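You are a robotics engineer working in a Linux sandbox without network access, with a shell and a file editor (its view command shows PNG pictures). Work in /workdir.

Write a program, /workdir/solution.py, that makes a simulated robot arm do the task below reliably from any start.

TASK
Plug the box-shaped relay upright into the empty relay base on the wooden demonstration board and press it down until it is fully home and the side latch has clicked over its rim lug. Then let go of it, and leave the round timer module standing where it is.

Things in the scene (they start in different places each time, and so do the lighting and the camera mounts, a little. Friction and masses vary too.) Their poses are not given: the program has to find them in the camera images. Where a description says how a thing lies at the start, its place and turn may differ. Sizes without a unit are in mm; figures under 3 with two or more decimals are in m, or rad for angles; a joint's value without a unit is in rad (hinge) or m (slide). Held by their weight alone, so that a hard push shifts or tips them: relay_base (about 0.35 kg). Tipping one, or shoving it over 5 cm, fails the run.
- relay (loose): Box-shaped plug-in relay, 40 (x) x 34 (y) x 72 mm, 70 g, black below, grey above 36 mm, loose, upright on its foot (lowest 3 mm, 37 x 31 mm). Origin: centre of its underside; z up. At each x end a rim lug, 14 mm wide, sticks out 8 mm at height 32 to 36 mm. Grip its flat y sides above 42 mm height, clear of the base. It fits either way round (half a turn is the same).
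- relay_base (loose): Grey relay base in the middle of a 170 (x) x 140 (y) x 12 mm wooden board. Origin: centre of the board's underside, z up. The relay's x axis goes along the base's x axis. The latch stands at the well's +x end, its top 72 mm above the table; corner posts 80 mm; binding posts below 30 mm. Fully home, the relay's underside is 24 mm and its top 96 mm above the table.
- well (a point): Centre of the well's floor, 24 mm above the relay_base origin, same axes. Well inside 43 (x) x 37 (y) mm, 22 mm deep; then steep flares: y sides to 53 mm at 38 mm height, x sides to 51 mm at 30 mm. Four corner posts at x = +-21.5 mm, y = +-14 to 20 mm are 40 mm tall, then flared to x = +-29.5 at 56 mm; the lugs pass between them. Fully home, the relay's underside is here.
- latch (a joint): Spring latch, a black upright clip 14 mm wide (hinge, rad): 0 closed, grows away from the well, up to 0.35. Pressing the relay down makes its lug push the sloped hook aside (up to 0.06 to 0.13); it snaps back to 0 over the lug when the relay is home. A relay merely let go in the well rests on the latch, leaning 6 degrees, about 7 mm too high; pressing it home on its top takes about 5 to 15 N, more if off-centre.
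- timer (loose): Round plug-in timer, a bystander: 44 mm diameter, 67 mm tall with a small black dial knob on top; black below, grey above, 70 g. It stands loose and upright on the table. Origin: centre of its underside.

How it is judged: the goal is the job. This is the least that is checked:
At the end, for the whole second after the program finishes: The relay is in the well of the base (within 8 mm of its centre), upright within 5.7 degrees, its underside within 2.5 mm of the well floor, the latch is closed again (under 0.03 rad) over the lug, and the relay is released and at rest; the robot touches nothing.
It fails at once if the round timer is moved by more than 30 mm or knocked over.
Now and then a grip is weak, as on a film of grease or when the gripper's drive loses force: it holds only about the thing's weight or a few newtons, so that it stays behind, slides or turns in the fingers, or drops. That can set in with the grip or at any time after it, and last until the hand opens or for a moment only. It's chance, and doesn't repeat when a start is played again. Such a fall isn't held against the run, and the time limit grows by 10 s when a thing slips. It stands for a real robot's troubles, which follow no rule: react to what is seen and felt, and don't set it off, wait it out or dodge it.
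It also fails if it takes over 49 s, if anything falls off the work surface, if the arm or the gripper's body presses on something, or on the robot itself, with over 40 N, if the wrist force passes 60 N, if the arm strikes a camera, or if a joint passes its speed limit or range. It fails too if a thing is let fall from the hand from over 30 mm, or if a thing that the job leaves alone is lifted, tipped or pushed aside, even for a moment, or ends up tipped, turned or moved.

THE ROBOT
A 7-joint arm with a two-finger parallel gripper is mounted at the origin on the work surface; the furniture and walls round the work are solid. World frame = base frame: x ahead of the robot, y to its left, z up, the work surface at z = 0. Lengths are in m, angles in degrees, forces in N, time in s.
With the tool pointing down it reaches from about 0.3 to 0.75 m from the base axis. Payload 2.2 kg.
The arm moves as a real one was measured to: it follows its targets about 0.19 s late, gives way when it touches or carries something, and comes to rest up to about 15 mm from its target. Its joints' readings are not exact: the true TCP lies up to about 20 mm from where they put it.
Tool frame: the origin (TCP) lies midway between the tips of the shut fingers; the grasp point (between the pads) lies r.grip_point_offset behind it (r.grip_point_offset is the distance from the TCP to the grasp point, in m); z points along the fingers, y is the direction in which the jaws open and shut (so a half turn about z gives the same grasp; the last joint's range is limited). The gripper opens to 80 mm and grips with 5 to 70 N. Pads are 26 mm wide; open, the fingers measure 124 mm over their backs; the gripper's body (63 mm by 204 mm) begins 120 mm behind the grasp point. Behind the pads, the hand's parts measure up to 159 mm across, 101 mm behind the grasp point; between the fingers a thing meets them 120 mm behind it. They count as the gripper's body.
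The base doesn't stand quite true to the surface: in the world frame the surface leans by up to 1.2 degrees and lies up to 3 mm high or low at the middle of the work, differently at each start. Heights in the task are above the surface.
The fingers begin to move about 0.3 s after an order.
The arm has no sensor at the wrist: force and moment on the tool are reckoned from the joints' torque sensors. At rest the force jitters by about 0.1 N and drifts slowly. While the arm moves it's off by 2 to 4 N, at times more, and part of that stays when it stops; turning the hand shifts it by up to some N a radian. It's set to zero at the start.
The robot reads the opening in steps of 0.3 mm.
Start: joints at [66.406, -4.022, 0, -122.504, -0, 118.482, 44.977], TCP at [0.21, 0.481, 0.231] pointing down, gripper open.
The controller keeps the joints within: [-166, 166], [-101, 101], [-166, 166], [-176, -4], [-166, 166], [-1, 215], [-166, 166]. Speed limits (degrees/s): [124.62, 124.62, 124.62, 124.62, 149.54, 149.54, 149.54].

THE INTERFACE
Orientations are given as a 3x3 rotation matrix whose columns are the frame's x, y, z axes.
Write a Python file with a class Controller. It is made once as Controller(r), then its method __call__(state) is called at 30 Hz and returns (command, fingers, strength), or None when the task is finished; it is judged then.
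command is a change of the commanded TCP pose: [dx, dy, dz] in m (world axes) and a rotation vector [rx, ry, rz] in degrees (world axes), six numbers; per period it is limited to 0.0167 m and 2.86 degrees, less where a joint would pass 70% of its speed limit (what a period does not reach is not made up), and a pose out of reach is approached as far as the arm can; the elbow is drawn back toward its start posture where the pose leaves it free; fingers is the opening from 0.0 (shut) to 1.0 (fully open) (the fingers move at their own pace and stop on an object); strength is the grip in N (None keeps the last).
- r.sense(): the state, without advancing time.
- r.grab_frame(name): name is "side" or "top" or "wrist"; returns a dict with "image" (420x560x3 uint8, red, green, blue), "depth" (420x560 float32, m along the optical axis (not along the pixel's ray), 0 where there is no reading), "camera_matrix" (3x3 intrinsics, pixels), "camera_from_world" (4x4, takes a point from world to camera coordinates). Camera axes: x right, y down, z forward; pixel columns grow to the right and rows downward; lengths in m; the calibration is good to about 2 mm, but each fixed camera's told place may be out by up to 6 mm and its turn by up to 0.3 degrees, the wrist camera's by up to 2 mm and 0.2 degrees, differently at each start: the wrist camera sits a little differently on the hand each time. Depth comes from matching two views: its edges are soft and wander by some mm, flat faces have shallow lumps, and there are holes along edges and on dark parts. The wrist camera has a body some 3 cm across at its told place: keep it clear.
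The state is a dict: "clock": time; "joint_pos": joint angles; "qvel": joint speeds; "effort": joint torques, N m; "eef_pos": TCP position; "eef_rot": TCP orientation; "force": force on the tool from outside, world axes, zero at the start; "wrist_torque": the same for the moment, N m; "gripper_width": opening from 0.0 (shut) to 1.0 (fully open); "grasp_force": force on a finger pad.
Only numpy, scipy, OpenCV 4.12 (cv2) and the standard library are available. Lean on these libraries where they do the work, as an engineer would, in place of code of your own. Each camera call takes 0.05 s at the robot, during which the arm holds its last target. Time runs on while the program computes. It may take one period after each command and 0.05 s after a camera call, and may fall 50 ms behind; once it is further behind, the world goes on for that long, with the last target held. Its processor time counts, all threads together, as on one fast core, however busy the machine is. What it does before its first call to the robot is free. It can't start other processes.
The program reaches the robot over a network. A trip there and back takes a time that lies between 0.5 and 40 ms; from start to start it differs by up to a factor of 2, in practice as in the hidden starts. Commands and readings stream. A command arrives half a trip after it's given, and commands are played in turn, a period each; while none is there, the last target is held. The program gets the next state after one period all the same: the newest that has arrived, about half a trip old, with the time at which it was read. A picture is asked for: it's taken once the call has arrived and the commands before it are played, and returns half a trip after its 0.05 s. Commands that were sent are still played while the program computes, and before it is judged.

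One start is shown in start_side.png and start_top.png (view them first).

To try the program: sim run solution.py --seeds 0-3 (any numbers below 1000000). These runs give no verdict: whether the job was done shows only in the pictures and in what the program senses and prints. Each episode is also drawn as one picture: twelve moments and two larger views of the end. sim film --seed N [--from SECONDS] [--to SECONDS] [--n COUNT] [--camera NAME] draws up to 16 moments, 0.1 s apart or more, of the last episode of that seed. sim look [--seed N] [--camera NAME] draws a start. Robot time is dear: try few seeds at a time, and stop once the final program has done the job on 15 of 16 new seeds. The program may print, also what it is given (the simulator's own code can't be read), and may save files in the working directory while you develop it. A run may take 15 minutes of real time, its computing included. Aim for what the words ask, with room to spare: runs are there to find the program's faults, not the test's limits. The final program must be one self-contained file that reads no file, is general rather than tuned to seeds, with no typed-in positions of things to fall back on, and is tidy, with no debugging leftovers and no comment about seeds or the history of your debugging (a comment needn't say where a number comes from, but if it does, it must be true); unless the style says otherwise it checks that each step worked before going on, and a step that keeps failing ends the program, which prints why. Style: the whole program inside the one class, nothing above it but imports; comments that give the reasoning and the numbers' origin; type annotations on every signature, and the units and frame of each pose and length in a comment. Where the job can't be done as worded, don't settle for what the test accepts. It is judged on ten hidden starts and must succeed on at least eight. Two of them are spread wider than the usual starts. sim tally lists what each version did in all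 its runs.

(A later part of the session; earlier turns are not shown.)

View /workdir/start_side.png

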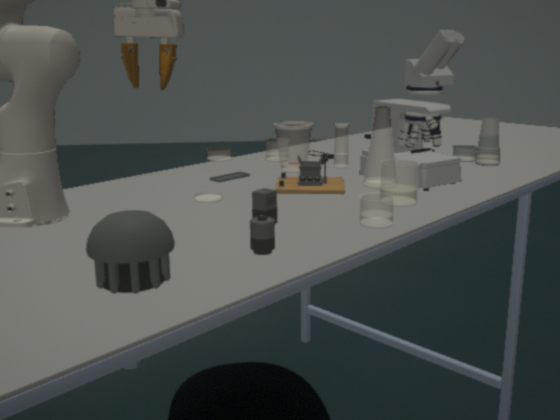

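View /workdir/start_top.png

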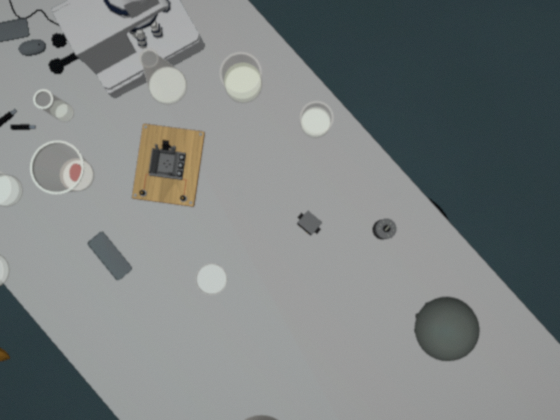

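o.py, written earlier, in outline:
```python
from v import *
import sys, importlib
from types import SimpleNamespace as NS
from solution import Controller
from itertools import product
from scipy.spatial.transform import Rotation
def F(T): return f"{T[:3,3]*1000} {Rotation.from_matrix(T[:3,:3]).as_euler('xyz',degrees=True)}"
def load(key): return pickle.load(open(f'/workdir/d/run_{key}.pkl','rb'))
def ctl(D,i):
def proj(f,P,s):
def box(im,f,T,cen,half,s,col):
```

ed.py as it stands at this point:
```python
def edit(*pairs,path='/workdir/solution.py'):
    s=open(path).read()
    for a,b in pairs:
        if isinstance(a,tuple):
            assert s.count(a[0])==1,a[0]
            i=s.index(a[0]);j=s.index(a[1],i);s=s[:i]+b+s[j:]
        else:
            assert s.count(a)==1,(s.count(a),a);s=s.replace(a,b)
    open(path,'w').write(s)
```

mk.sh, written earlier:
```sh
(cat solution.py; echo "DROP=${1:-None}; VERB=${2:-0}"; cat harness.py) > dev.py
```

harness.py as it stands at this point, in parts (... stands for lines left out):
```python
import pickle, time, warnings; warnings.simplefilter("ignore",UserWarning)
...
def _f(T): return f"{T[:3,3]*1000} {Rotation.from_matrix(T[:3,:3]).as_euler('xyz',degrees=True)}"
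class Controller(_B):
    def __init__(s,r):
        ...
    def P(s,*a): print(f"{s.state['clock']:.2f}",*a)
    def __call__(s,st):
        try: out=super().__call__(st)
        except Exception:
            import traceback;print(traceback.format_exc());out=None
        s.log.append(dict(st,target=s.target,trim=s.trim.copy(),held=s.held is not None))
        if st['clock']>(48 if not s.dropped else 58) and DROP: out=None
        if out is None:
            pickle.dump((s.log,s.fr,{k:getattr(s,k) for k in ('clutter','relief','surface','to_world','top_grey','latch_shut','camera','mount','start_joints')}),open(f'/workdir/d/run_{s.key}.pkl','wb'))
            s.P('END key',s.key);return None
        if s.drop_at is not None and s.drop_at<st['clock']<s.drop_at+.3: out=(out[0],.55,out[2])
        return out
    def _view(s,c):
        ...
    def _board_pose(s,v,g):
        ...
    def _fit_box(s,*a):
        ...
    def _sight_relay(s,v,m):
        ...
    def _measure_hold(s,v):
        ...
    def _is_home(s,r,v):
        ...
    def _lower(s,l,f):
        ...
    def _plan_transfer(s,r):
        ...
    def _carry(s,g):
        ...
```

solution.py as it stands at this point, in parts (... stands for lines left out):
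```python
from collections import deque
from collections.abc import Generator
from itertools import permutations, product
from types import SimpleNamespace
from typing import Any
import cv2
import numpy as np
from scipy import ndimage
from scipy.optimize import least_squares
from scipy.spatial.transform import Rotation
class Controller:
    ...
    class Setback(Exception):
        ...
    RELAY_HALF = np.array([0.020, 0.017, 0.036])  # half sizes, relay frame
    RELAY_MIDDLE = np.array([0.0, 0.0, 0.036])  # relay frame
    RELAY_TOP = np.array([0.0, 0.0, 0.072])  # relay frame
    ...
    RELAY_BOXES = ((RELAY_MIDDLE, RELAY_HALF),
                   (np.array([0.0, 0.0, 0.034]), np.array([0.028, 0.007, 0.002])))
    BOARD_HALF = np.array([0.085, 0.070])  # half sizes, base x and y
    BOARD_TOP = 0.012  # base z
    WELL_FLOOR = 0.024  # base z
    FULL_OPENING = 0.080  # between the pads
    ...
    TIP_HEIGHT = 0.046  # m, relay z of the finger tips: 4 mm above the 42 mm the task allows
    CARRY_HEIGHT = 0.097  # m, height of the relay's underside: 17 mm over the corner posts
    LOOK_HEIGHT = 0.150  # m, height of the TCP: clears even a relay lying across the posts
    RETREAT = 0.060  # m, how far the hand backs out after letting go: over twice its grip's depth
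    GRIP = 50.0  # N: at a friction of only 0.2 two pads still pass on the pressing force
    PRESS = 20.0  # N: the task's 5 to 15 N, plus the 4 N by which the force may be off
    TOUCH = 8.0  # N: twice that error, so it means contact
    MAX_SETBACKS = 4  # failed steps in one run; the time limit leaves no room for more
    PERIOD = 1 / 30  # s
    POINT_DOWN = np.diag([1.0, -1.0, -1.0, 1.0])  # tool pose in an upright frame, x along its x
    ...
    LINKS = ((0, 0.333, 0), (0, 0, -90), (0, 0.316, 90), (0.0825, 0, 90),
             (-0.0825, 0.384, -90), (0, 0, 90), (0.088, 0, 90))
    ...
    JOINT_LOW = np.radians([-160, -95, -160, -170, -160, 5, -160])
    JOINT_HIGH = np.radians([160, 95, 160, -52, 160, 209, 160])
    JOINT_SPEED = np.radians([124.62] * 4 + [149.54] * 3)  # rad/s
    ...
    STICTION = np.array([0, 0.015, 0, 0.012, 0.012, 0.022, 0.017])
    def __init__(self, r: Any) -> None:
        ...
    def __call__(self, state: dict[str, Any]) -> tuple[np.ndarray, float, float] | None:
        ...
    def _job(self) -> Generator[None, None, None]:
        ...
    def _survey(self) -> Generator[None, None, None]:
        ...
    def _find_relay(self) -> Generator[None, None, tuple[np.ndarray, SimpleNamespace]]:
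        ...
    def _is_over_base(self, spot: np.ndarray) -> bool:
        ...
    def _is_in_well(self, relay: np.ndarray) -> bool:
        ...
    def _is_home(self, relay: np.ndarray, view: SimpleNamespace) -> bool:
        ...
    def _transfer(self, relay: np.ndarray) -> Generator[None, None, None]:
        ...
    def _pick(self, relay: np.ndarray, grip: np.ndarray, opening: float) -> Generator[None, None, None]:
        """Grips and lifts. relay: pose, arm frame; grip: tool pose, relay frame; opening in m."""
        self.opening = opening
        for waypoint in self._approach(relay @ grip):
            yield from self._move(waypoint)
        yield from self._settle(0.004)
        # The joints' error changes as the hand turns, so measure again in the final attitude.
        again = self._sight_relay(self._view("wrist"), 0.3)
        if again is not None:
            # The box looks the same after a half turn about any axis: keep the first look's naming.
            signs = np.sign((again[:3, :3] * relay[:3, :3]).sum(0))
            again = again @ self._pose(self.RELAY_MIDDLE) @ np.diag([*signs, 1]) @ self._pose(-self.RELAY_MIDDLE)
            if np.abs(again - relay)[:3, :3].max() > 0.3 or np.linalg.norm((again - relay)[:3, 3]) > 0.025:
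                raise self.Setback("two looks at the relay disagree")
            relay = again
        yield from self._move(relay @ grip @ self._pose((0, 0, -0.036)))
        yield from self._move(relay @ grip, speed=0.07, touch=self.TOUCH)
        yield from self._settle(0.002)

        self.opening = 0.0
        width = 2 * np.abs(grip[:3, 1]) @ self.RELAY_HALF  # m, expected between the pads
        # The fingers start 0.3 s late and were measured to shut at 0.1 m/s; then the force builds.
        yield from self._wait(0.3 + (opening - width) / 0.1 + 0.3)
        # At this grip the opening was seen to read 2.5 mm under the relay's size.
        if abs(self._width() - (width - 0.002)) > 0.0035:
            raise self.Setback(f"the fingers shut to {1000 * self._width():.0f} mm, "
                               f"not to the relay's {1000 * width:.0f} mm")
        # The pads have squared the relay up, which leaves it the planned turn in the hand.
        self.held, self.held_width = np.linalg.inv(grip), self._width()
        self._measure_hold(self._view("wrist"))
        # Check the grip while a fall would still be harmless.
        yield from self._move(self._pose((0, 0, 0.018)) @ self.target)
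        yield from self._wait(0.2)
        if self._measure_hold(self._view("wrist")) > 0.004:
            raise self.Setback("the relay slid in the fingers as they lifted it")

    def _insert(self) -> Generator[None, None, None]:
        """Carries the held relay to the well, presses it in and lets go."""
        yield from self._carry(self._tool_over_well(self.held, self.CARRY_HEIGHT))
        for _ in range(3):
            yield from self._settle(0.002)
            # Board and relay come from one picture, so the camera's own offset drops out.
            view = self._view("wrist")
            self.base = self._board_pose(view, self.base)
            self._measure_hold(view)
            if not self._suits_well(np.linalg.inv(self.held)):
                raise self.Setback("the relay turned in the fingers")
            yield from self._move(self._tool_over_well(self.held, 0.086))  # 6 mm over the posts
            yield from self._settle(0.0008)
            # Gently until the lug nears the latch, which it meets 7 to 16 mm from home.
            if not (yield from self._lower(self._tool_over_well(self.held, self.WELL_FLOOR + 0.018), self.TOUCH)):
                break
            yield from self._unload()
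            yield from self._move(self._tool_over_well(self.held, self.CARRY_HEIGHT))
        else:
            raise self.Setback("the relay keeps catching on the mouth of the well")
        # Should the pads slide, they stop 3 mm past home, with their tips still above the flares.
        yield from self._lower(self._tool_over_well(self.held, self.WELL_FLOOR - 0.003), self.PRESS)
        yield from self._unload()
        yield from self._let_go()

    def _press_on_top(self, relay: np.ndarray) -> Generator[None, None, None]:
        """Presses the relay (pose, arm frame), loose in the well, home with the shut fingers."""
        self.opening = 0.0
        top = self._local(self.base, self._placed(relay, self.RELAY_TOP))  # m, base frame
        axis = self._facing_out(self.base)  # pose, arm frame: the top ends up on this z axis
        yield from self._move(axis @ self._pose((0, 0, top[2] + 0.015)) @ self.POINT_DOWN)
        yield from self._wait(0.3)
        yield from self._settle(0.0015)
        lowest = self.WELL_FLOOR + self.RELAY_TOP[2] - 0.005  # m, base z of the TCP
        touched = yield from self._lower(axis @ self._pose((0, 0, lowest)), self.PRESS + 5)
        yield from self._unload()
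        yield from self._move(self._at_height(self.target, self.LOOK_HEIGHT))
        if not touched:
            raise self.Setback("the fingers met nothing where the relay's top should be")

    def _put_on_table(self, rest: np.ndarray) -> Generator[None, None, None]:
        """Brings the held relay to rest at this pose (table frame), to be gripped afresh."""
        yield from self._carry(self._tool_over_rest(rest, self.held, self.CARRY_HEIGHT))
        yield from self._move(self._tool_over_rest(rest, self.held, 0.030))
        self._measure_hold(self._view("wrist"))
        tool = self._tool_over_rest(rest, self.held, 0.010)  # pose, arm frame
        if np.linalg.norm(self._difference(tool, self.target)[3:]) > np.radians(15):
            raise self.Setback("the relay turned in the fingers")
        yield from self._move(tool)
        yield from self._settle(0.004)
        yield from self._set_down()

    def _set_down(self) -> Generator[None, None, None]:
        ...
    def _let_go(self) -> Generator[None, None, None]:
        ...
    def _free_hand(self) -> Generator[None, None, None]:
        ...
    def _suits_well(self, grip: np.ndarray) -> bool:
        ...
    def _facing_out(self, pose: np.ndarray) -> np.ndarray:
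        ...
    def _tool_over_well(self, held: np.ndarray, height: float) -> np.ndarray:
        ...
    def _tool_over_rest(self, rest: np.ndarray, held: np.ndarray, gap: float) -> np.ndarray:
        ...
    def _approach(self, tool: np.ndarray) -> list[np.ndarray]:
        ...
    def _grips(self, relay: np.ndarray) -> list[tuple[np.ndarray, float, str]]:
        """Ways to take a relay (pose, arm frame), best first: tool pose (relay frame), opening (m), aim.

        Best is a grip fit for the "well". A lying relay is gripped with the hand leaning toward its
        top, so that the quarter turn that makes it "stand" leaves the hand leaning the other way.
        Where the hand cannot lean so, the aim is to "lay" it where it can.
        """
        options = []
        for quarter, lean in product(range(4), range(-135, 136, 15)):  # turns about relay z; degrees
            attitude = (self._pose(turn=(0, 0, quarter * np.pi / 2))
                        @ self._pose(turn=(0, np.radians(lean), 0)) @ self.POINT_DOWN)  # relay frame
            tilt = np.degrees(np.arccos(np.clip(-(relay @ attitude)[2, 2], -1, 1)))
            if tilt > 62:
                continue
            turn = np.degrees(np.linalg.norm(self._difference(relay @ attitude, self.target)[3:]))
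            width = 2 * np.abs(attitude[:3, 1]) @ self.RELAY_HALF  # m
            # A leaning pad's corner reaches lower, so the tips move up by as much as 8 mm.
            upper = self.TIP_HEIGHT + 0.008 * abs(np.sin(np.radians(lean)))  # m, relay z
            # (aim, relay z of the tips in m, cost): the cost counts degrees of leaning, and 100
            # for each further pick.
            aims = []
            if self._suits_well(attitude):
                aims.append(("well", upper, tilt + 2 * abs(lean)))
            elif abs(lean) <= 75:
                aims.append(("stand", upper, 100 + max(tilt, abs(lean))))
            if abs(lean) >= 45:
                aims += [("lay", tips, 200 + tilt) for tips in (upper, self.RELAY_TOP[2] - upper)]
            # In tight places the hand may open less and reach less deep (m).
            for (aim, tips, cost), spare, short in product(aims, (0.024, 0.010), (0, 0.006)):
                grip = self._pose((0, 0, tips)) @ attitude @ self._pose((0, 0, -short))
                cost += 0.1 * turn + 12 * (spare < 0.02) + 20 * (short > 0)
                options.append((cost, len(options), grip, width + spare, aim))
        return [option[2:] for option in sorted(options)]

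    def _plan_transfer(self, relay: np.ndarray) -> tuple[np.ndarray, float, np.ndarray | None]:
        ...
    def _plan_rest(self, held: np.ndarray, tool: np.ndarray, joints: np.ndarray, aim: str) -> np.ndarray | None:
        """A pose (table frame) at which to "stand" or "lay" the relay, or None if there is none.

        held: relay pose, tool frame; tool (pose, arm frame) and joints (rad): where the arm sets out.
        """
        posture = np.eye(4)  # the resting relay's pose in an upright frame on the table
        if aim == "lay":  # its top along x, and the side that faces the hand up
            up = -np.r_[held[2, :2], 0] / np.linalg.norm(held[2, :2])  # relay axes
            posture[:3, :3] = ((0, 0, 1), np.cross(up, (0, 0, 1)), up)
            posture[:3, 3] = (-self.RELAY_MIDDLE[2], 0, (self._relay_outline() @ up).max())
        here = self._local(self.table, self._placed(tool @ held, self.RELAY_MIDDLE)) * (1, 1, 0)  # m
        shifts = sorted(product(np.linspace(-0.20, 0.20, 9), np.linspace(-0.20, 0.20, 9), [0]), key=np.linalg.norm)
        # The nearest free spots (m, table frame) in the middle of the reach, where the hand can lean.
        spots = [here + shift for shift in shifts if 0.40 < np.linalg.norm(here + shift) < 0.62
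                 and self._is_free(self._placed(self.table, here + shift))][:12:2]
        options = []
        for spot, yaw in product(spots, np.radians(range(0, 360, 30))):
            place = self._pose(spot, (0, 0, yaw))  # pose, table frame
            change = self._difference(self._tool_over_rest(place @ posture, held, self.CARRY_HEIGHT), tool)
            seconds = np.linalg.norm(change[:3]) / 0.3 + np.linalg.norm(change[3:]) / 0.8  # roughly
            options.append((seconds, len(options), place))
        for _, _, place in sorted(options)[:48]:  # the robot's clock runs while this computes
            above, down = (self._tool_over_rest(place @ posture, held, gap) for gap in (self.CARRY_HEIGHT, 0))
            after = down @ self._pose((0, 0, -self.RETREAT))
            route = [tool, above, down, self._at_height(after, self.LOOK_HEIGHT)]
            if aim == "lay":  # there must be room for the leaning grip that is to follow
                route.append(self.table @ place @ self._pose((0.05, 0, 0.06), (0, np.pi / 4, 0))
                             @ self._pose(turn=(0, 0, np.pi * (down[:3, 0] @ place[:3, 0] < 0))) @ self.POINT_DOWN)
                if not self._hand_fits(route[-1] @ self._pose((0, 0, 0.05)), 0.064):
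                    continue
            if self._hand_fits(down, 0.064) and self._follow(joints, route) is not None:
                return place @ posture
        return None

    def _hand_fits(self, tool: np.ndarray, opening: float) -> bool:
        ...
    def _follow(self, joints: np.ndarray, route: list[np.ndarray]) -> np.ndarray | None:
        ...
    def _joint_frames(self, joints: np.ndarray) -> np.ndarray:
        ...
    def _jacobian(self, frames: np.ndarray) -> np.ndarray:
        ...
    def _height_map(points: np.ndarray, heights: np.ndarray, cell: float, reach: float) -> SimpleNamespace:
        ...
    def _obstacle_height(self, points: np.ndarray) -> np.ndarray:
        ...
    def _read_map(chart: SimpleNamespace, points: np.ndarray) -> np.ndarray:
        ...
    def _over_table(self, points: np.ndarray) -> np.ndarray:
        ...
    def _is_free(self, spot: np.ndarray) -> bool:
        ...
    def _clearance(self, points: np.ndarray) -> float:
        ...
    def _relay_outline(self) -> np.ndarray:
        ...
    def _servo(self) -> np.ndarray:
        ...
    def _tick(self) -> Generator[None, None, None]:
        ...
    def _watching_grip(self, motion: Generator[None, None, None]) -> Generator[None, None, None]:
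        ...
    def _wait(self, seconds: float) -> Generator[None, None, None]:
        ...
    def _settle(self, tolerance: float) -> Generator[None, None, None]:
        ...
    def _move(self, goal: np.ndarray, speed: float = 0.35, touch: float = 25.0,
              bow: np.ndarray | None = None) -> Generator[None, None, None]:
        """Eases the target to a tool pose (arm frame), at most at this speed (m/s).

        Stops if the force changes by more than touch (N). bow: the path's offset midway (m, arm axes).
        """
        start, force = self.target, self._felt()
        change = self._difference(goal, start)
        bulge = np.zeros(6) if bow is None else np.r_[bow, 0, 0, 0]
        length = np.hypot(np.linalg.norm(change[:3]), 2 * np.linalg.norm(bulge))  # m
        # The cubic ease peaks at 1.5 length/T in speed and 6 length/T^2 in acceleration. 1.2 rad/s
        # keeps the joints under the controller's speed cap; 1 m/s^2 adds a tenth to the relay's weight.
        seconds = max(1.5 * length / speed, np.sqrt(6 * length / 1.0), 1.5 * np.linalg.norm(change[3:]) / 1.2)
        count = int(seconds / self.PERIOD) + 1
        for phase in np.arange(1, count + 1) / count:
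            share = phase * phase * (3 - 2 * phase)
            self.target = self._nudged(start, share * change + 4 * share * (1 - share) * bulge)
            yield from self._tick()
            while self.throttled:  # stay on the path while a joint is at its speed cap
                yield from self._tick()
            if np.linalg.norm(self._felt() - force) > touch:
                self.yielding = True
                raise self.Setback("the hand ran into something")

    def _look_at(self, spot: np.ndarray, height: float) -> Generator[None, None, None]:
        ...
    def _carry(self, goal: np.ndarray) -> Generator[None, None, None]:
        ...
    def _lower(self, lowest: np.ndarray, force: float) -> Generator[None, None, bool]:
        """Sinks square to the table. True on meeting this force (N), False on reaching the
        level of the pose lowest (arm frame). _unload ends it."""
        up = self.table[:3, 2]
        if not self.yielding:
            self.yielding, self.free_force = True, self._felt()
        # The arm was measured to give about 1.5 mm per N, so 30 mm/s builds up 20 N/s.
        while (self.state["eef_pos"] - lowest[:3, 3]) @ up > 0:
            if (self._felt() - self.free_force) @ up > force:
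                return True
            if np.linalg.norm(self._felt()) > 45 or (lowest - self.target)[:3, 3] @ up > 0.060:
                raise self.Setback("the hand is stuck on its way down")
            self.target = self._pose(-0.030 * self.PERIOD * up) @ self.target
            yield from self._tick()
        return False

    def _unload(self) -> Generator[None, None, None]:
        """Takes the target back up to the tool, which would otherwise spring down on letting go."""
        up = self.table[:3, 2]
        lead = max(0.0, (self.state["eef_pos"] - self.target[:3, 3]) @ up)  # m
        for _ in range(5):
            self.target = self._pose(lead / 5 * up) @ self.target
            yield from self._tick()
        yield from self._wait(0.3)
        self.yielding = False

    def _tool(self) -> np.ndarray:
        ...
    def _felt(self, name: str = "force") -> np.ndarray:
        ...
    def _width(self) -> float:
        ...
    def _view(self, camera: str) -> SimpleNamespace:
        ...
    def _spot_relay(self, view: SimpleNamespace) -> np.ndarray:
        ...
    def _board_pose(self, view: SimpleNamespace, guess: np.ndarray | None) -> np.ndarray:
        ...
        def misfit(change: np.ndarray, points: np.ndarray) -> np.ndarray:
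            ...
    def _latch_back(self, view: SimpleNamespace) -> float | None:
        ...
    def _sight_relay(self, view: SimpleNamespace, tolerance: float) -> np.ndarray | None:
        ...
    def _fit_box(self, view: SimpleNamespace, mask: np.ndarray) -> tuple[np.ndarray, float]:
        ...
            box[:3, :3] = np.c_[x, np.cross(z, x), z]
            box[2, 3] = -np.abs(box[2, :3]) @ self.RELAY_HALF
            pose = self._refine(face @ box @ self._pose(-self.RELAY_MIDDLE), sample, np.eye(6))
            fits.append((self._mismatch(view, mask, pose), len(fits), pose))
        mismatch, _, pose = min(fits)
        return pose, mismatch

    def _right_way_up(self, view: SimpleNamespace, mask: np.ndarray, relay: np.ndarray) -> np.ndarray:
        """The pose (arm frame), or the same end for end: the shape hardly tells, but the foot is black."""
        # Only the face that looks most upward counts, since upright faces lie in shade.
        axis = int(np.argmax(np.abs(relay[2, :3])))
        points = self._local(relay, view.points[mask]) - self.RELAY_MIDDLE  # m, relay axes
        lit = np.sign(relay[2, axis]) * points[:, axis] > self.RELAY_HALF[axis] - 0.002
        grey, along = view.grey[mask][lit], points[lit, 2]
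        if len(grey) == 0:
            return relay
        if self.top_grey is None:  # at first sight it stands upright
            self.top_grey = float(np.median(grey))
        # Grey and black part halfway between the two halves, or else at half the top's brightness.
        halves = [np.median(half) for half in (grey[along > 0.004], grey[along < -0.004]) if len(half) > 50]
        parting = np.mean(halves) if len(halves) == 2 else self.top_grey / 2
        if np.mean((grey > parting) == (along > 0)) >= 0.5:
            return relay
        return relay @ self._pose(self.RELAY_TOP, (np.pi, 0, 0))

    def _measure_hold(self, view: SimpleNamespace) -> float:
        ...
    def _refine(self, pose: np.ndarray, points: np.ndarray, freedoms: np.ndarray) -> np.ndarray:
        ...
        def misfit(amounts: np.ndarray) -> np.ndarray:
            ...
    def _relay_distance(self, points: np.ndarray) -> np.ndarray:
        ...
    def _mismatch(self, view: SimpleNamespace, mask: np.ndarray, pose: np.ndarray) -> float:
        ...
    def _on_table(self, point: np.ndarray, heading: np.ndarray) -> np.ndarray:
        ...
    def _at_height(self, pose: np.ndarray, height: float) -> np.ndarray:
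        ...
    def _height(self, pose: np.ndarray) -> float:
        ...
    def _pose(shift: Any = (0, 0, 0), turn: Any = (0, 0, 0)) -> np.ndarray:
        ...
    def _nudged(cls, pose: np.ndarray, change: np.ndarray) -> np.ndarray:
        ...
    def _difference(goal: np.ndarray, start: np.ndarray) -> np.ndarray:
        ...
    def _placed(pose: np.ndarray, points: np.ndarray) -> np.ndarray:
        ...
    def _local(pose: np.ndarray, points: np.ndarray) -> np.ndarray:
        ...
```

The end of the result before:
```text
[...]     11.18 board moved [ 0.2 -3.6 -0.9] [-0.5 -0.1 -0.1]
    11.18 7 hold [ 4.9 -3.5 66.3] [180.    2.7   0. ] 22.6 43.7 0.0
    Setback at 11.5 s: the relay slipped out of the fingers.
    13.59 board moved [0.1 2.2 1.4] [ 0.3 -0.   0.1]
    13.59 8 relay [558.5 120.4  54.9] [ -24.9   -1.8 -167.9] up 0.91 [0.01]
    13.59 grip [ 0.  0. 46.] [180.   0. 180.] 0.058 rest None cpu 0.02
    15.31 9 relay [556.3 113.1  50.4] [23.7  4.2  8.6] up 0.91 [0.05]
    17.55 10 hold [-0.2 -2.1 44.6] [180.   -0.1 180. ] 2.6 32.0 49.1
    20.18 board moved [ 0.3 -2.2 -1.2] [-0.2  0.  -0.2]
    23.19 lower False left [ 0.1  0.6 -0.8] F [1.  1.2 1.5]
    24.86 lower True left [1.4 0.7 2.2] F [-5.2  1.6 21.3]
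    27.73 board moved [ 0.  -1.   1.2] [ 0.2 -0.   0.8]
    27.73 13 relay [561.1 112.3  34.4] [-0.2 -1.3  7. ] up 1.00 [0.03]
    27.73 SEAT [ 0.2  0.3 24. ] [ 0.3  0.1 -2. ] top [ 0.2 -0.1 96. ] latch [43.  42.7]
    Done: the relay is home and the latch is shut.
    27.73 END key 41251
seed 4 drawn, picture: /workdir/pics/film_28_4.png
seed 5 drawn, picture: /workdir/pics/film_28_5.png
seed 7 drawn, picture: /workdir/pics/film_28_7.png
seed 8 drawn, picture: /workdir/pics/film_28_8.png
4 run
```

```bash
cd /workdir; python3 - <<'E'
from o import *
top=[draw(load(k),i,4)[0][700:1300,720:1170] for k,i in((35051,16),(60870,16),(41251,12),(32499,19))]
bot=[draw(load(k),i,4)[0][180:780,900:1350] for k,i in((35051,17),(60870,17),(41251,13))]
a,b=draw(load(32499),13,2);bot.append(np.vstack([a[300:600,280:730],b[300:600,280:730]]))
cv2.imwrite('a.png',np.vstack([np.hstack(top),np.hstack(bot)]))
E
```

View /workdir/a.png

View /workdir/pics/film_28_7.png

```text
Traceback (most recent call last):
  File "<stdin>", line 2, in <module>
  File "/workdir/o.py", line 26, in draw
    c,f,v=ctl(D,i);im=cv2.resize(bgr(f),None,fx=s,fy=s,interpolation=cv2.INTER_CUBIC);h=hmap(f,0,.2);h[~v.smooth]//=3
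          ~~~^^^^^
  File "/workdir/o.py", line 11, in ctl
    log,fr,ex=D;f=fr[i]
                  ~~^^^
IndexError: list index out of range
```

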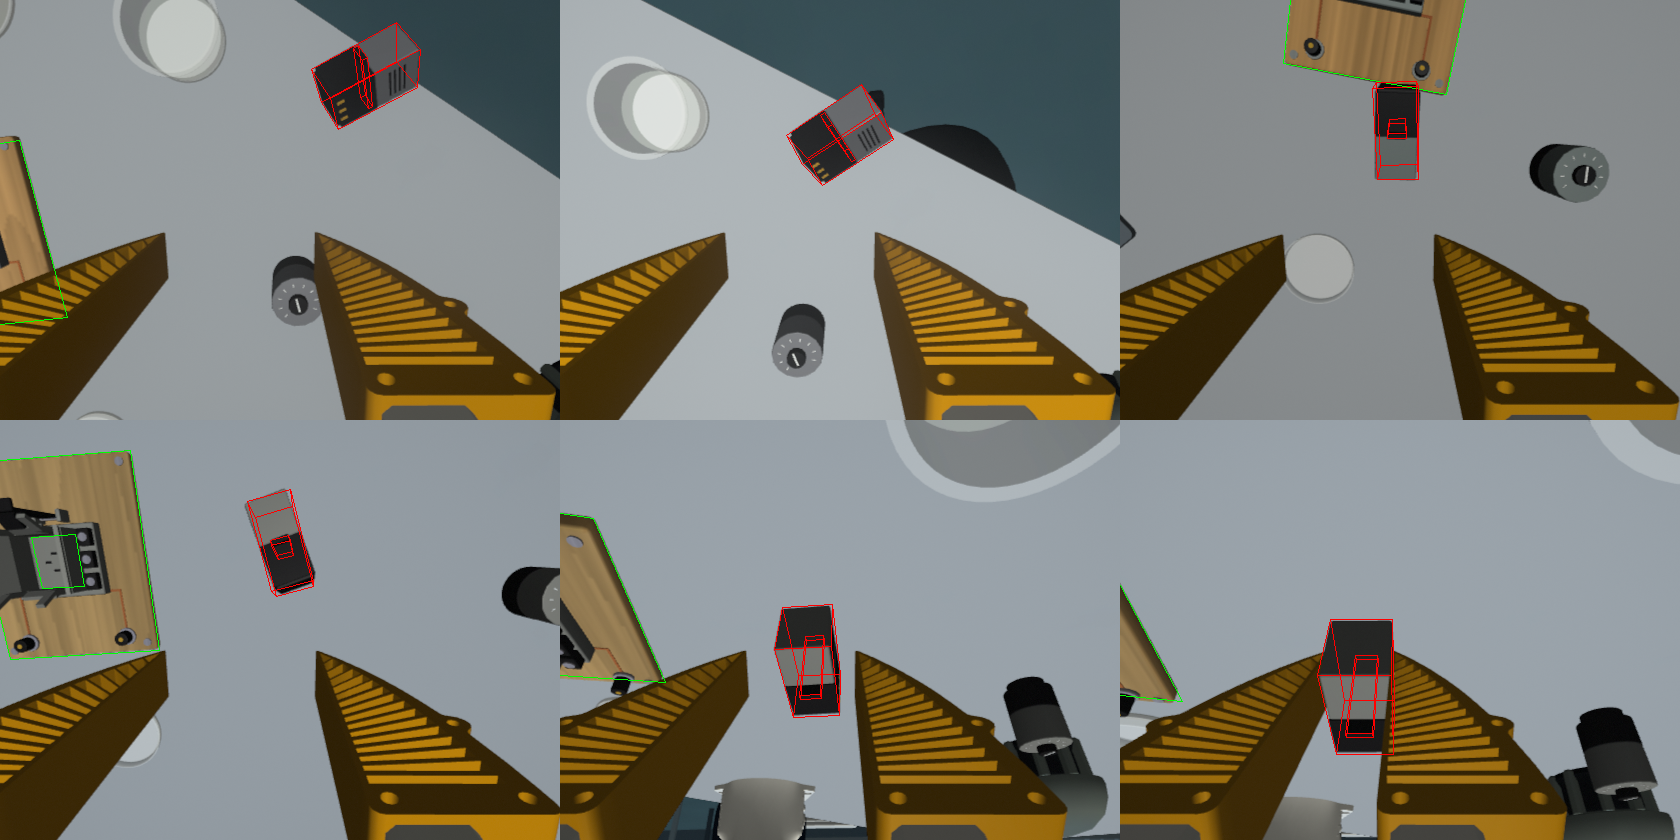

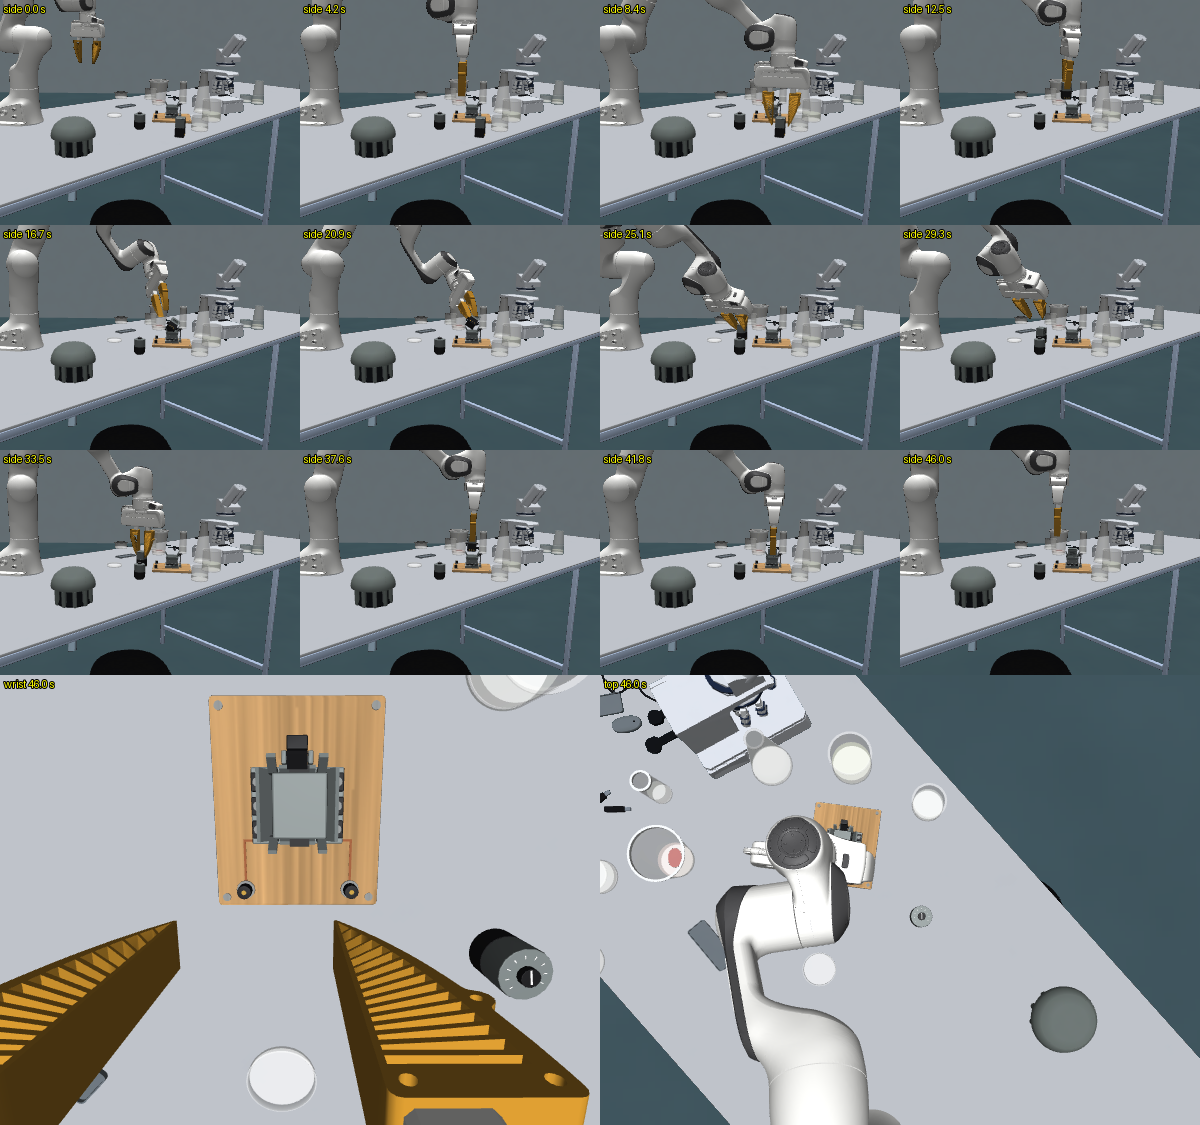

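```bash
cd /workdir; python3 - <<'E'
from o import *
top=[draw(load(k),i,4)[0][740:1300,720:1270] for k,i in((35051,16),(60870,16),(41251,12))]
bot=[draw(load(k),i,4)[1][740:1300,720:1270] for k,i in((35051,16),(60870,16),(41251,12))]
cv2.imwrite('a.png',np.vstack([np.hstack(top),np.hstack(bot)]))
for k,i in((35051,16),(60870,16),(41251,12)):
    D=load(k);c,f,v=ctl(D,1);P=c._local(v.tool,v.points[v.orange&v.valid&~v.ahead])*1000;P=P[(P[:,2]>-60)&(P[:,2]<-15)&(P[:,0]>8)]
    print(np.percentile(P[P[:,1]>0,1],2),np.percentile(P[P[:,1]<0,1],98),np.median(P[:,0]))
    c,f,v=ctl(D,i);c._measure_hold(v);print(F(c.held))
    P=c._local(v.tool,v.points[v.smooth&~v.orange]);P=P[(abs(c._relay_distance(c._local(c.held,P)))<.003)]*1000
    for m in (P[:,2]<-20)&(P[:,0]>14),P[:,2]>0: print('  ',m.sum(),np.percentile(P[m,1],[1,99]),P[m,1].mean())
E
```

View /workdir/a.png

```text
39.239131709679945 -40.141459116473044 11.700864812318958
[ 0.3 -1.3 44.9] [180.    0.1 180. ]
   824 [-16.   14.9] -0.13803306431910917
   310 [-8.6  4.5] -1.8223346335950312
38.342042122851105 -41.4958857763335 10.389102055716402
[-2.  -1.9 44. ] [180.    0.3 180. ]
   491 [-16.7  14.1] -1.4954414624851928
   280 [-7.8 15.7] -0.8299108206185384
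38.26931539890376 -41.65118791522212 9.878706955266784
[-0.4 -2.4 44.6] [180.    0.2 180. ]
   727 [-16.8  13.6] -1.171814411545141
   300 [-17.9   6.2] -2.847393366446238
```

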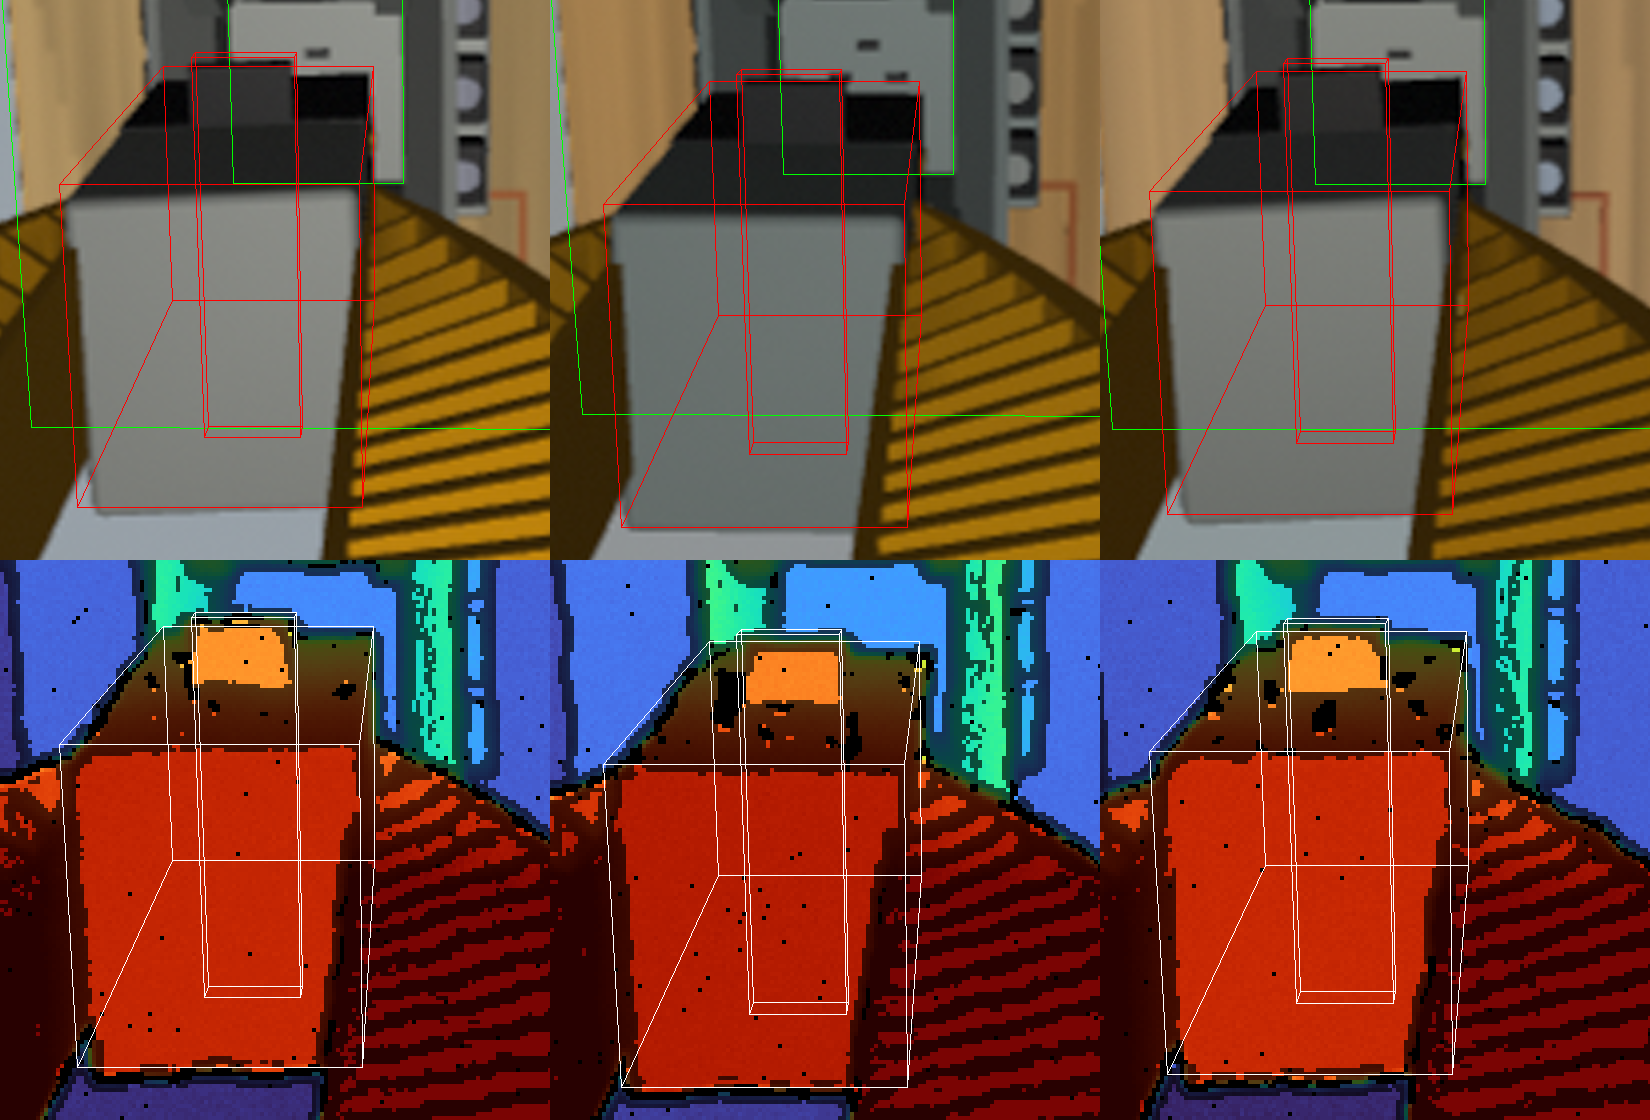

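```bash
cd /workdir; python3 - <<'E'
from o import *
from scipy import ndimage
E=[]
for p in sorted(glob.glob('d/run_*.pkl')):
    D=pickle.load(open(p,'rb'))
    for i,f in enumerate(D[1]):
        if i<2 or f['held'] is not None: continue
        c,f,v=ctl(D,i);T=c._sight_relay(v,.3)
        if T is None or abs(T[2,2])<.99: continue
        P=c._local(T,v.points[v.smooth]);z=.072*(T[2,2]>0);P=P[(abs(P[:,2]-z)<.0015)&(np.linalg.norm(P[:,:2],axis=1)<.035)]
        a=(cv2.minAreaRect(P[:,:2].astype(np.float32))[2]+45)%90-45
        w=P[:,0]+1j*P[:,1];w-=w.mean();b=np.degrees(np.angle(-(w**4).sum()))/4
        g=np.mgrid[-.026:.026:.0004,-.023:.023:.0004];Q=c._placed(T,np.stack([g[0],g[1],0*g[0]+z],-1))
        q=c._placed(f['camera_from_world'],Q)@f['camera_matrix'].T;I=ndimage.map_coordinates(f['image'].mean(2),[q[...,1]/q[...,2],q[...,0]/q[...,2]],order=1)
        G=ndimage.gaussian_filter(I,2.5,order=(1,0))+1j*ndimage.gaussian_filter(I,2.5,order=(0,1));band=abs(np.maximum(abs(g[0])-.02,abs(g[1])-.017))<.003
        t=np.degrees(np.angle((G**4/(abs(G)**2+1e-9))[band].sum()))/4
        E.append([-t,a-t,b-t])
E=np.array(E);print(len(E),np.sqrt((E**2).mean(0)),abs(E).max(0))
E
```

```text
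35 [2.9 1.6 1.5] [7.7 4.1 3.4]
```

```bash
cd /workdir; python3 - <<'E'
from ed import edit
edit(
(('        fits = []\n','    def _right_way_up'),'''        poses = []
        for x, z in permutations(np.eye(3), 2):
            box = np.eye(4)  # pose of the relay's middle, face frame
            box[:3, :3] = np.c_[x, np.cross(z, x), z]
            box[2, 3] = -np.abs(box[2, :3]) @ self.RELAY_HALF
            poses.append(face @ box @ self._pose(-self.RELAY_MIDDLE))
        mismatches = [self._mismatch(view, mask, pose) for pose in poses]
        # A whole face gives the turn to about 1.5 degrees, better than a fit to the surface does.
        # That fit is needed where part of the face is hidden.
        if min(mismatches) > 0.10:
            refined = [self._refine(pose, sample, np.eye(6)) for pose in poses]
            poses += refined
            mismatches += [self._mismatch(view, mask, pose) for pose in refined]
        return poses[int(np.argmin(mismatches))], min(mismatches)

'''),
('''        again = self._sight_relay(self._view("wrist"), 0.3)
''','''        on_table = np.linalg.inv(self.table) @ relay  # pose, table frame
        again = self._sight_relay(self._view("wrist"), 0.3)
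        relay = self.table @ on_table
'''),
(('        # The fingers start 0.3 s late','        # At this grip'),'''        for _ in range(30):  # 1 s: the fingers start 0.3 s late and were measured to shut at 0.1 m/s
            if self._felt("grasp_force") > 0.8 * self.GRIP:
                break
            yield
'''),
('''        yield from self._move(relay @ grip @ self._pose((0, 0, -0.036)))
        yield from self._move(relay @ grip, speed=0.07, touch=self.TOUCH)
''','''        offset = self._local(relay @ grip, self.target[:3, 3])  # m, in the frame of the gripping tool
        if np.linalg.norm(offset[:2]) > 0.004:  # line up before the fingers pass the relay
            yield from self._move(relay @ grip @ self._pose((0, 0, -0.036)))
        yield from self._move(relay @ grip, speed=0.08, touch=self.TOUCH)
'''),
('''            change = self._difference(self._tool_over_rest(place @ posture, held, self.CARRY_HEIGHT), tool)
            seconds = np.linalg.norm(change[:3]) / 0.3 + np.linalg.norm(change[3:]) / 0.8  # roughly
''','''            above = self._tool_over_rest(place @ posture, held, self.CARRY_HEIGHT)
            # Roughly the time to get there, and from there to the well.
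            legs = np.array([self._difference(above, end) for end in (tool, at_well)])
            seconds = (np.linalg.norm(legs[:, :3], axis=1) / 0.3 + np.linalg.norm(legs[:, 3:], axis=1)).sum()
'''),
('''        options = []
        for spot, yaw''','''        at_well = self._facing_out(self.base) @ self._pose((0, 0, self.LOOK_HEIGHT)) @ self.POINT_DOWN
        options = []
        for spot, yaw'''),
('''in acceleration. 1.2 rad/s
        # keeps the joints under the controller's speed cap; 1 m/s^2 adds a tenth to the relay's weight.''','''in acceleration. 1.35 rad/s
        # is 90 % of the interface's limit; 1.2 m/s^2 adds only an eighth to the relay's weight.'''),
('np.sqrt(6 * length / 1.0), 1.5 * np.linalg.norm(change[3:]) / 1.2)','np.sqrt(6 * length / 1.2), 1.5 * np.linalg.norm(change[3:]) / 1.35)'),
('''        yield from self._wait(0.3)
        self.yielding = False''','''        yield from self._wait(0.2)  # the arm's lag
        self.yielding = False'''),
('so 30 mm/s builds up 20 N/s','so 38 mm/s builds up 25 N/s'),
('-0.030 * self.PERIOD * up','-0.038 * self.PERIOD * up'),
('self._settle(0.0008)','self._settle(0.0012)'),
('''            yield from self._settle(0.002)
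            # Board''','''            yield from self._settle(0.004)
            # Board'''),
)
edit(("if st['clock']>(48 if not s.dropped else 58) and DROP: out=None","if st['clock']>48.5 and DROP: out=None"),
("            s.P('END key'","""            w=[l['clock'] for l in s.log if l['held'] and l['grasp_force']<15]
            if w: s.P('SLACK',round(w[0],2),round(w[-1],2),len(w))
            s.P('END key'"""),("d>.002:","d>.0035:"),path='harness.py')
E
sh mk.sh "'well'" 0; sim run dev.py --seeds 9-10;  sh mk.sh None 0; sim run dev.py --seeds 11-18 | grep -v drawn
```

```text
seed 9: ran (23.4 s)
  peaks (forces smoothed over 0.04 s; joint_speed as a share of its limit): {'wrist_N': 30.85, 'joint_speed': 0.44}
  printed:
    4.12 2 relay [467.2 -60.4   9.7] [  0.5  -1.7 -43.3] up 1.00 [0.05]
    4.12 3 relay [467.9 -60.   10. ] [ -0.1   1.7 138.4] up 1.00 [0.03]
    4.12 grip [ 0.  0. 46.] [180.   0. 180.] 0.058 rest None cpu 0.02
    5.74 4 relay [467.1 -60.3   8.9] [  0.4  -1.4 -42.2] up 1.00 [0.01]
    10.77 board moved [ 0.1 -3.3 -1.3] [-0.4 -0.1 -0.1]
    13.46 lower False left [-0.   0.5 -0.2] F [-0.4  1.2  0.3]
    16.16 board moved [2.5 1.2 1.5] [ 0.2  0.  -0.3]
    16.16 8 relay [654.9  95.7  39.6] [-0.6 -7.3  7.2] up 0.99 [0.03]
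    16.16 SEAT [ 2.6  0.5 29.6] [ 0.4 -6.2 -0.6] top [ -5.2   0.1 101.2] latch [42.9 42.6]
    20.12 lower True left [-0.1  0.4  1.5] F [-6.6 -1.  26.2]
    21.98 board moved [2.2 0.1 0.1] [ 0.   0.  -0.2]
    21.98 9 relay [655.1  94.8  34. ] [-1.6 -1.7  8. ] up 1.00 [0.05]
    21.98 SEAT [ 0.3 -0.4 23.9] [-0.7 -0.7  0.5] top [-0.6  0.4 95.9] latch [43.4 42.6]
    Done: the relay is home and the latch is shut.
    21.98 END key 32866
seed 10: ran (25.57 s)
  peaks (forces smoothed over 0.04 s; joint_speed as a share of its limit): {'wrist_N': 29.46, 'joint_speed': 0.52}
  printed:
    4.40 2 relay [ 398.1 -208.2    9.3] [-0.4  0.1 71.9] up 1.00 [0.03]
    4.40 3 relay [ 397.6 -209.7    9.3] [   0.4   -1.1 -109.3] up 1.00 [0.04]
    4.40 grip [ 0.  0. 46.] [180.   0. 180.] 0.058 rest None cpu 0.02
    6.40 4 relay [ 396.9 -212.9    8.6] [   1.    -0.1 -110.4] up 1.00 [0.02]
    13.38 board moved [ 1.2 -4.1 -1.7] [-0.5 -0.2 -0.2]
    16.00 lower False left [-0.4 -0.2 -0.8] F [-0.4 -2.   1.1]
    18.63 board moved [1.4 3.6 1.8] [0.3 0.1 0.6]
    18.63 8 relay [588.8 211.3  43.8] [ -0.2   7.7 170.6] up 0.99 [0.03]
    18.63 SEAT [ 3.6 -0.5 30. ] [   0.5    6.7 -179.9] top [ -4.8   0.1 101.5] latch [42.3 43.1]
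    22.41 lower True left [0.1 3.8 3.6] F [-5.1  1.4 26.5]
    24.18 board moved [-0.2 -0.   0.1] [0.  0.  0.1]
    24.18 9 relay [585.5 210.6  37.8] [ 0.8 -1.6 -9.2] up 1.00 [0.01]
    24.18 SEAT [ 0.5 -1.8 23.9] [ 0.  -0.6  0.2] top [-0.3 -1.9 95.9] latch [43.  43.1]
    Done: the relay is home and the latch is shut.
    24.18 END key 48672
seed 9 drawn, picture: /workdir/pics/film_30_9.png
seed 10 drawn, picture: /workdir/pics/film_30_10.png
2 run
seed 11: ran (19.45 s)
  peaks (forces smoothed over 0.04 s; joint_speed as a share of its limit): {'wrist_N': 21.08, 'joint_speed': 0.45}
  printed:
    3.92 2 relay [ 511.2 -105.8    6.9] [  2.3  -1.2 -85.3] up 1.00 [0.05]
    3.92 3 relay [ 509.6 -106.1    7. ] [-1.2  1.6 93.7] up 1.00 [0.04]
    3.92 grip [ 0.  0. 46.] [180.   0. 180.] 0.058 rest None cpu 0.02
    5.92 4 relay [ 511.5 -105.8    6.3] [  1.6  -1.3 -87.1] up 1.00 [0.02]
    11.47 board moved [ 0.4 -4.  -1.5] [-0.4 -0.2 -0.4]
    14.12 lower False left [-0.4 -0.4 -1.2] F [0.2 0.2 1. ]
    15.38 lower True left [0.3 0.6 1.7] F [-5.3  0.3 21.4]
    18.05 board moved [-0.4  2.   1.5] [0.3 0.1 0.4]
    18.05 8 relay [592.3 239.1  32. ] [  0.3   2.3 168.3] up 1.00 [0.03]
    18.05 SEAT [ 1.1 -0.1 23.7] [   0.5    0.1 -178.4] top [ 0.9  0.5 95.7] latch [42.3 41.2]
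    Done: the relay is home and the latch is shut.
    18.05 END key 46306
seed 12: ran (19.36 s)
  peaks (forces smoothed over 0.04 s; joint_speed as a share of its limit): {'wrist_N': 22.9, 'joint_speed': 0.57}
  printed:
    3.76 2 relay [ 508.2 -171.2   12.6] [  3.7  -0.9 -98.9] up 1.00 [0.04]
    3.76 3 relay [ 506.  -171.5   12.6] [-2.1  1.3 80.4] up 1.00 [0.04]
    3.76 grip [ 0.  0. 46.] [180.   0.   0.] 0.058 rest None cpu 0.02
    5.98 4 relay [ 504.5 -173.8   12.4] [-2.3  1.1 81.3] up 1.00 [0.02]
    11.42 board moved [ 1.1 -3.4 -0.6] [-0.4 -0.2 -0.2]
    14.07 lower False left [-0.1 -0.2 -0.1] F [0.2 0.9 2.7]
    15.33 lower True left [ 0.6 -0.1  2.3] F [-5.4 -0.6 22. ]
    17.97 board moved [0.7 1.8 1. ] [0.2 0.1 0. ]
    17.97 8 relay [566.7  94.5  36.3] [ -1.   -2.7 -10.9] up 1.00 [0.04]
    17.97 SEAT [ 0.7 -1.8 23.9] [-0.9 -0.1 -1.7] top [ 0.6 -0.6 95.9] latch [42.8 43.3]
    Done: the relay is home and the latch is shut.
    17.97 END key 61461
seed 13: ran (21.33 s)
  peaks (forces smoothed over 0.04 s; joint_speed as a share of its limit): {'wrist_N': 21.85, 'joint_speed': 0.5}
  printed:
    5.06 2 relay [ 513.2 -366.1   11.1] [-0.4  1.5 78.3] up 1.00 [0.03]
    5.06 3 relay [ 514.2 -365.4   11. ] [-0.8  0.6 76.9] up 1.00 [0.02]
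    5.06 grip [ 0.  0. 46.] [180.   0.   0.] 0.058 rest None cpu 0.02
    7.11 4 relay [ 514.5 -366.6   10.4] [   0.9   -0.7 -102.1] up 1.00 [0.03]
    13.30 board moved [ 0.6 -2.7 -1.1] [-0.4 -0.2 -0.2]
    15.96 lower False left [ 0.1 -0.5 -0.4] F [-0.6  0.7  1.7]
    17.23 lower True left [-0.2 -0.4  2. ] F [-3.5  0.1 21.4]
    19.93 board moved [1.4 2.1 1.4] [0.2 0.1 0.2]
    19.93 8 relay [625.4  91.   37. ] [ 0.9 -1.7 -7.9] up 1.00 [0.05]
    19.93 SEAT [ 0.1 -0.6 24. ] [ 0.8 -0.4 -1.3] top [-0.4 -1.7 95.9] latch [42.7 43.3]
    Done: the relay is home and the latch is shut.
    19.93 END key 24487
seed 14: ran (19.08 s)
  peaks (forces smoothed over 0.04 s; joint_speed as a share of its limit): {'wrist_N': 23.75, 'joint_speed': 0.32}
  printed:
    3.81 2 relay [439.7 -92.3   8.7] [-0.9 -2.2  4.6] up 1.00 [0.03]
    3.81 3 relay [439.6 -91.8   8.7] [-0.8 -2.   4.1] up 1.00 [0.04]
    3.81 grip [ 0.  0. 46.] [180.   0.   0.] 0.058 rest None cpu 0.02
    5.47 4 relay [438.7 -92.7   7.7] [   1.2    1.9 -175.5] up 1.00 [0.03]
    11.07 board moved [ 0.2 -4.1 -0.9] [-0.5 -0.  -0. ]
    13.68 lower False left [-0.4  0.1 -0.3] F [ 0.3 -0.9  2.1]
    15.02 lower True left [0.9 0.3 1.9] F [-4.1 -0.5 22.1]
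    17.68 board moved [0.2 0.8 1.3] [ 0.2 -0.   0. ]
    17.68 8 relay [573.   98.8  35.2] [-0.2 -2.1  8.5] up 1.00 [0.03]
    17.68 SEAT [ 0.6 -0.4 23.7] [ 0.7  0.2 -1.9] top [ 0.8 -1.3 95.7] latch [43.4 43.1]
    Done: the relay is home and the latch is shut.
    17.68 END key 26208
seed 15: ran (19.5 s)
  peaks (forces smoothed over 0.04 s; joint_speed as a share of its limit): {'wrist_N': 24.35, 'joint_speed': 0.28}
  printed:
    4.43 2 relay [ 473.3 -212.9    5.2] [ 0.5 -2.4 -4.8] up 1.00 [0.04]
    4.43 3 relay [ 473.2 -212.9    5.3] [ -0.5   2.3 176.4] up 1.00 [0.04]
    4.43 grip [ 0.  0. 46.] [180.   0. 180.] 0.058 rest None cpu 0.02
    5.60 4 relay [ 471.  -213.7    4.9] [  0.1   1.4 176. ] up 1.00 [0.02]
    7.95 5 hold [ 0.3 -3.5 44.4] [180.  -0. 180.] 3.9 31.5 50.0
    11.35 board moved [ 0.9 -4.3 -0.9] [-0.4 -0.2 -0.4]
    14.00 lower False left [ 0.4  0.4 -0.4] F [ 0.2  0.7 -1.9]
    15.43 lower True left [ 0.6 -0.7  2. ] F [-5.5 -0.4 21.5]
    18.10 board moved [-0.2  1.8  1.1] [0.2 0.1 0. ]
    18.10 8 relay [654.7  46.1  37. ] [  0.5  -1.6 -12.1] up 1.00 [0.02]
    18.10 SEAT [ 0.3 -1.2 24. ] [-0.4  0.1  1.1] top [ 0.5 -0.7 96. ] latch [42.4 43.6]
    Done: the relay is home and the latch is shut.
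    18.10 END key 33077
seed 16: ran (20.9 s)
  peaks (forces smoothed over 0.04 s; joint_speed as a share of its limit): {'wrist_N': 23.59, 'joint_speed': 0.26}
  printed:
    4.86 2 relay [ 494.7 -361.1   16.5] [ -1.5  -1.1 -22.7] up 1.00 [0.04]
    4.86 3 relay [ 495.4 -362.3   16.6] [ -1.8  -1.6 -21.8] up 1.00 [0.03]
    4.86 grip [ 0.  0. 46.] [180.   0.   0.] 0.058 rest None cpu 0.01
    6.08 4 relay [ 496.2 -361.3   16.6] [  1.4   1.7 157.6] up 1.00 [0.02]
    12.77 board moved [ 0.4 -3.4 -1.1] [-0.5 -0.2 -0.3]
    15.46 lower False left [-0.4  0.2 -0.7] F [-1.7 -0.3 -0.9]
    16.79 lower True left [-0.2 -0.2  2.4] F [-5.5  0.7 21.8]
    19.49 board moved [1.7 2.6 1.4] [0.3 0.1 0.2]
    19.49 8 relay [621.3  93.4  37.9] [  0.6   1.2 176.9] up 1.00 [0.04]
    19.49 SEAT [-0.  -0.6 24.2] [  -0.1   -0.4 -178.8] top [ 0.5 -0.7 96.2] latch [41.9 42.8]
    Done: the relay is home and the latch is shut.
    19.49 END key 40869
seed 17: ran (17.7 s)
  peaks (forces smoothed over 0.04 s; joint_speed as a share of its limit): {'wrist_N': 24.05, 'joint_speed': 0.35}
  printed:
    3.67 2 relay [ 492.  -111.1   10.1] [-0.4 -1.6 12. ] up 1.00 [0.04]
    3.67 3 relay [ 493.5 -110.5   10.2] [-0.5 -2.4 11. ] up 1.00 [0.05]
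    3.67 grip [ 0.  0. 46.] [180.   0.   0.] 0.058 rest None cpu 0.02
    4.90 4 relay [ 491.  -110.5    9.5] [  -0.1    1.4 -167.3] up 1.00 [0.02]
    9.75 board moved [-0.8 -4.2 -0.6] [-0.5 -0.1  0. ]
    12.40 lower False left [ 0.   0.7 -0.7] F [-0.6  1.3  1.3]
    13.63 lower True left [-0.1 -0.   2.2] F [-6.8  0.6 21.7]
    16.30 board moved [1.3 0.2 1.2] [ 0.2  0.  -0.3]
    16.30 8 relay [545.9   5.4  37.9] [ -0.3   1.8 176.9] up 1.00 [0.03]
    16.30 SEAT [-0.6 -2.  24.1] [   0.1   -0.2 -179.1] top [-0.3 -1.9 96.1] latch [42.5 42. ]
    Done: the relay is home and the latch is shut.
    16.30 END key 28527
seed 18: ran (19.22 s)
  peaks (forces smoothed over 0.04 s; joint_speed as a share of its limit): {'wrist_N': 23.44, 'joint_speed': 0.55}
  printed:
    3.92 2 relay [585.8 -86.8  14.8] [-2.9 -1.7 55.9] up 1.00 [0.06]
    3.92 3 relay [585.2 -86.9  14.8] [   2.8    1.3 -125.5] up 1.00 [0.03]
    3.92 grip [ 0.  0. 46.] [180.   0. 180.] 0.058 rest None cpu 0.02
    5.83 4 relay [583.4 -89.9  14.2] [-2.1 -0.7 55.6] up 1.00 [0.03]
    11.18 board moved [ 0.5 -3.4 -0.8] [-0.4 -0.2 -0. ]
    13.82 lower False left [ 0.2 -0.1 -0.4] F [0.  0.7 1.2]
    15.16 lower True left [-0.2 -0.7  2. ] F [-5.8  0.5 21.4]
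    17.82 board moved [1.3 0.7 1.2] [ 0.2  0.1 -0.2]
    17.82 8 relay [627.7  48.   41.3] [ -0.2   2.8 167.8] up 1.00 [0.02]
    17.82 SEAT [-0.1 -1.2 24.1] [  0.1   0.1 179.9] top [-0.2 -1.  96.1] latch [42.8 42.9]
    Done: the relay is home and the latch is shut.
    17.82 END key 24881
8 run
```

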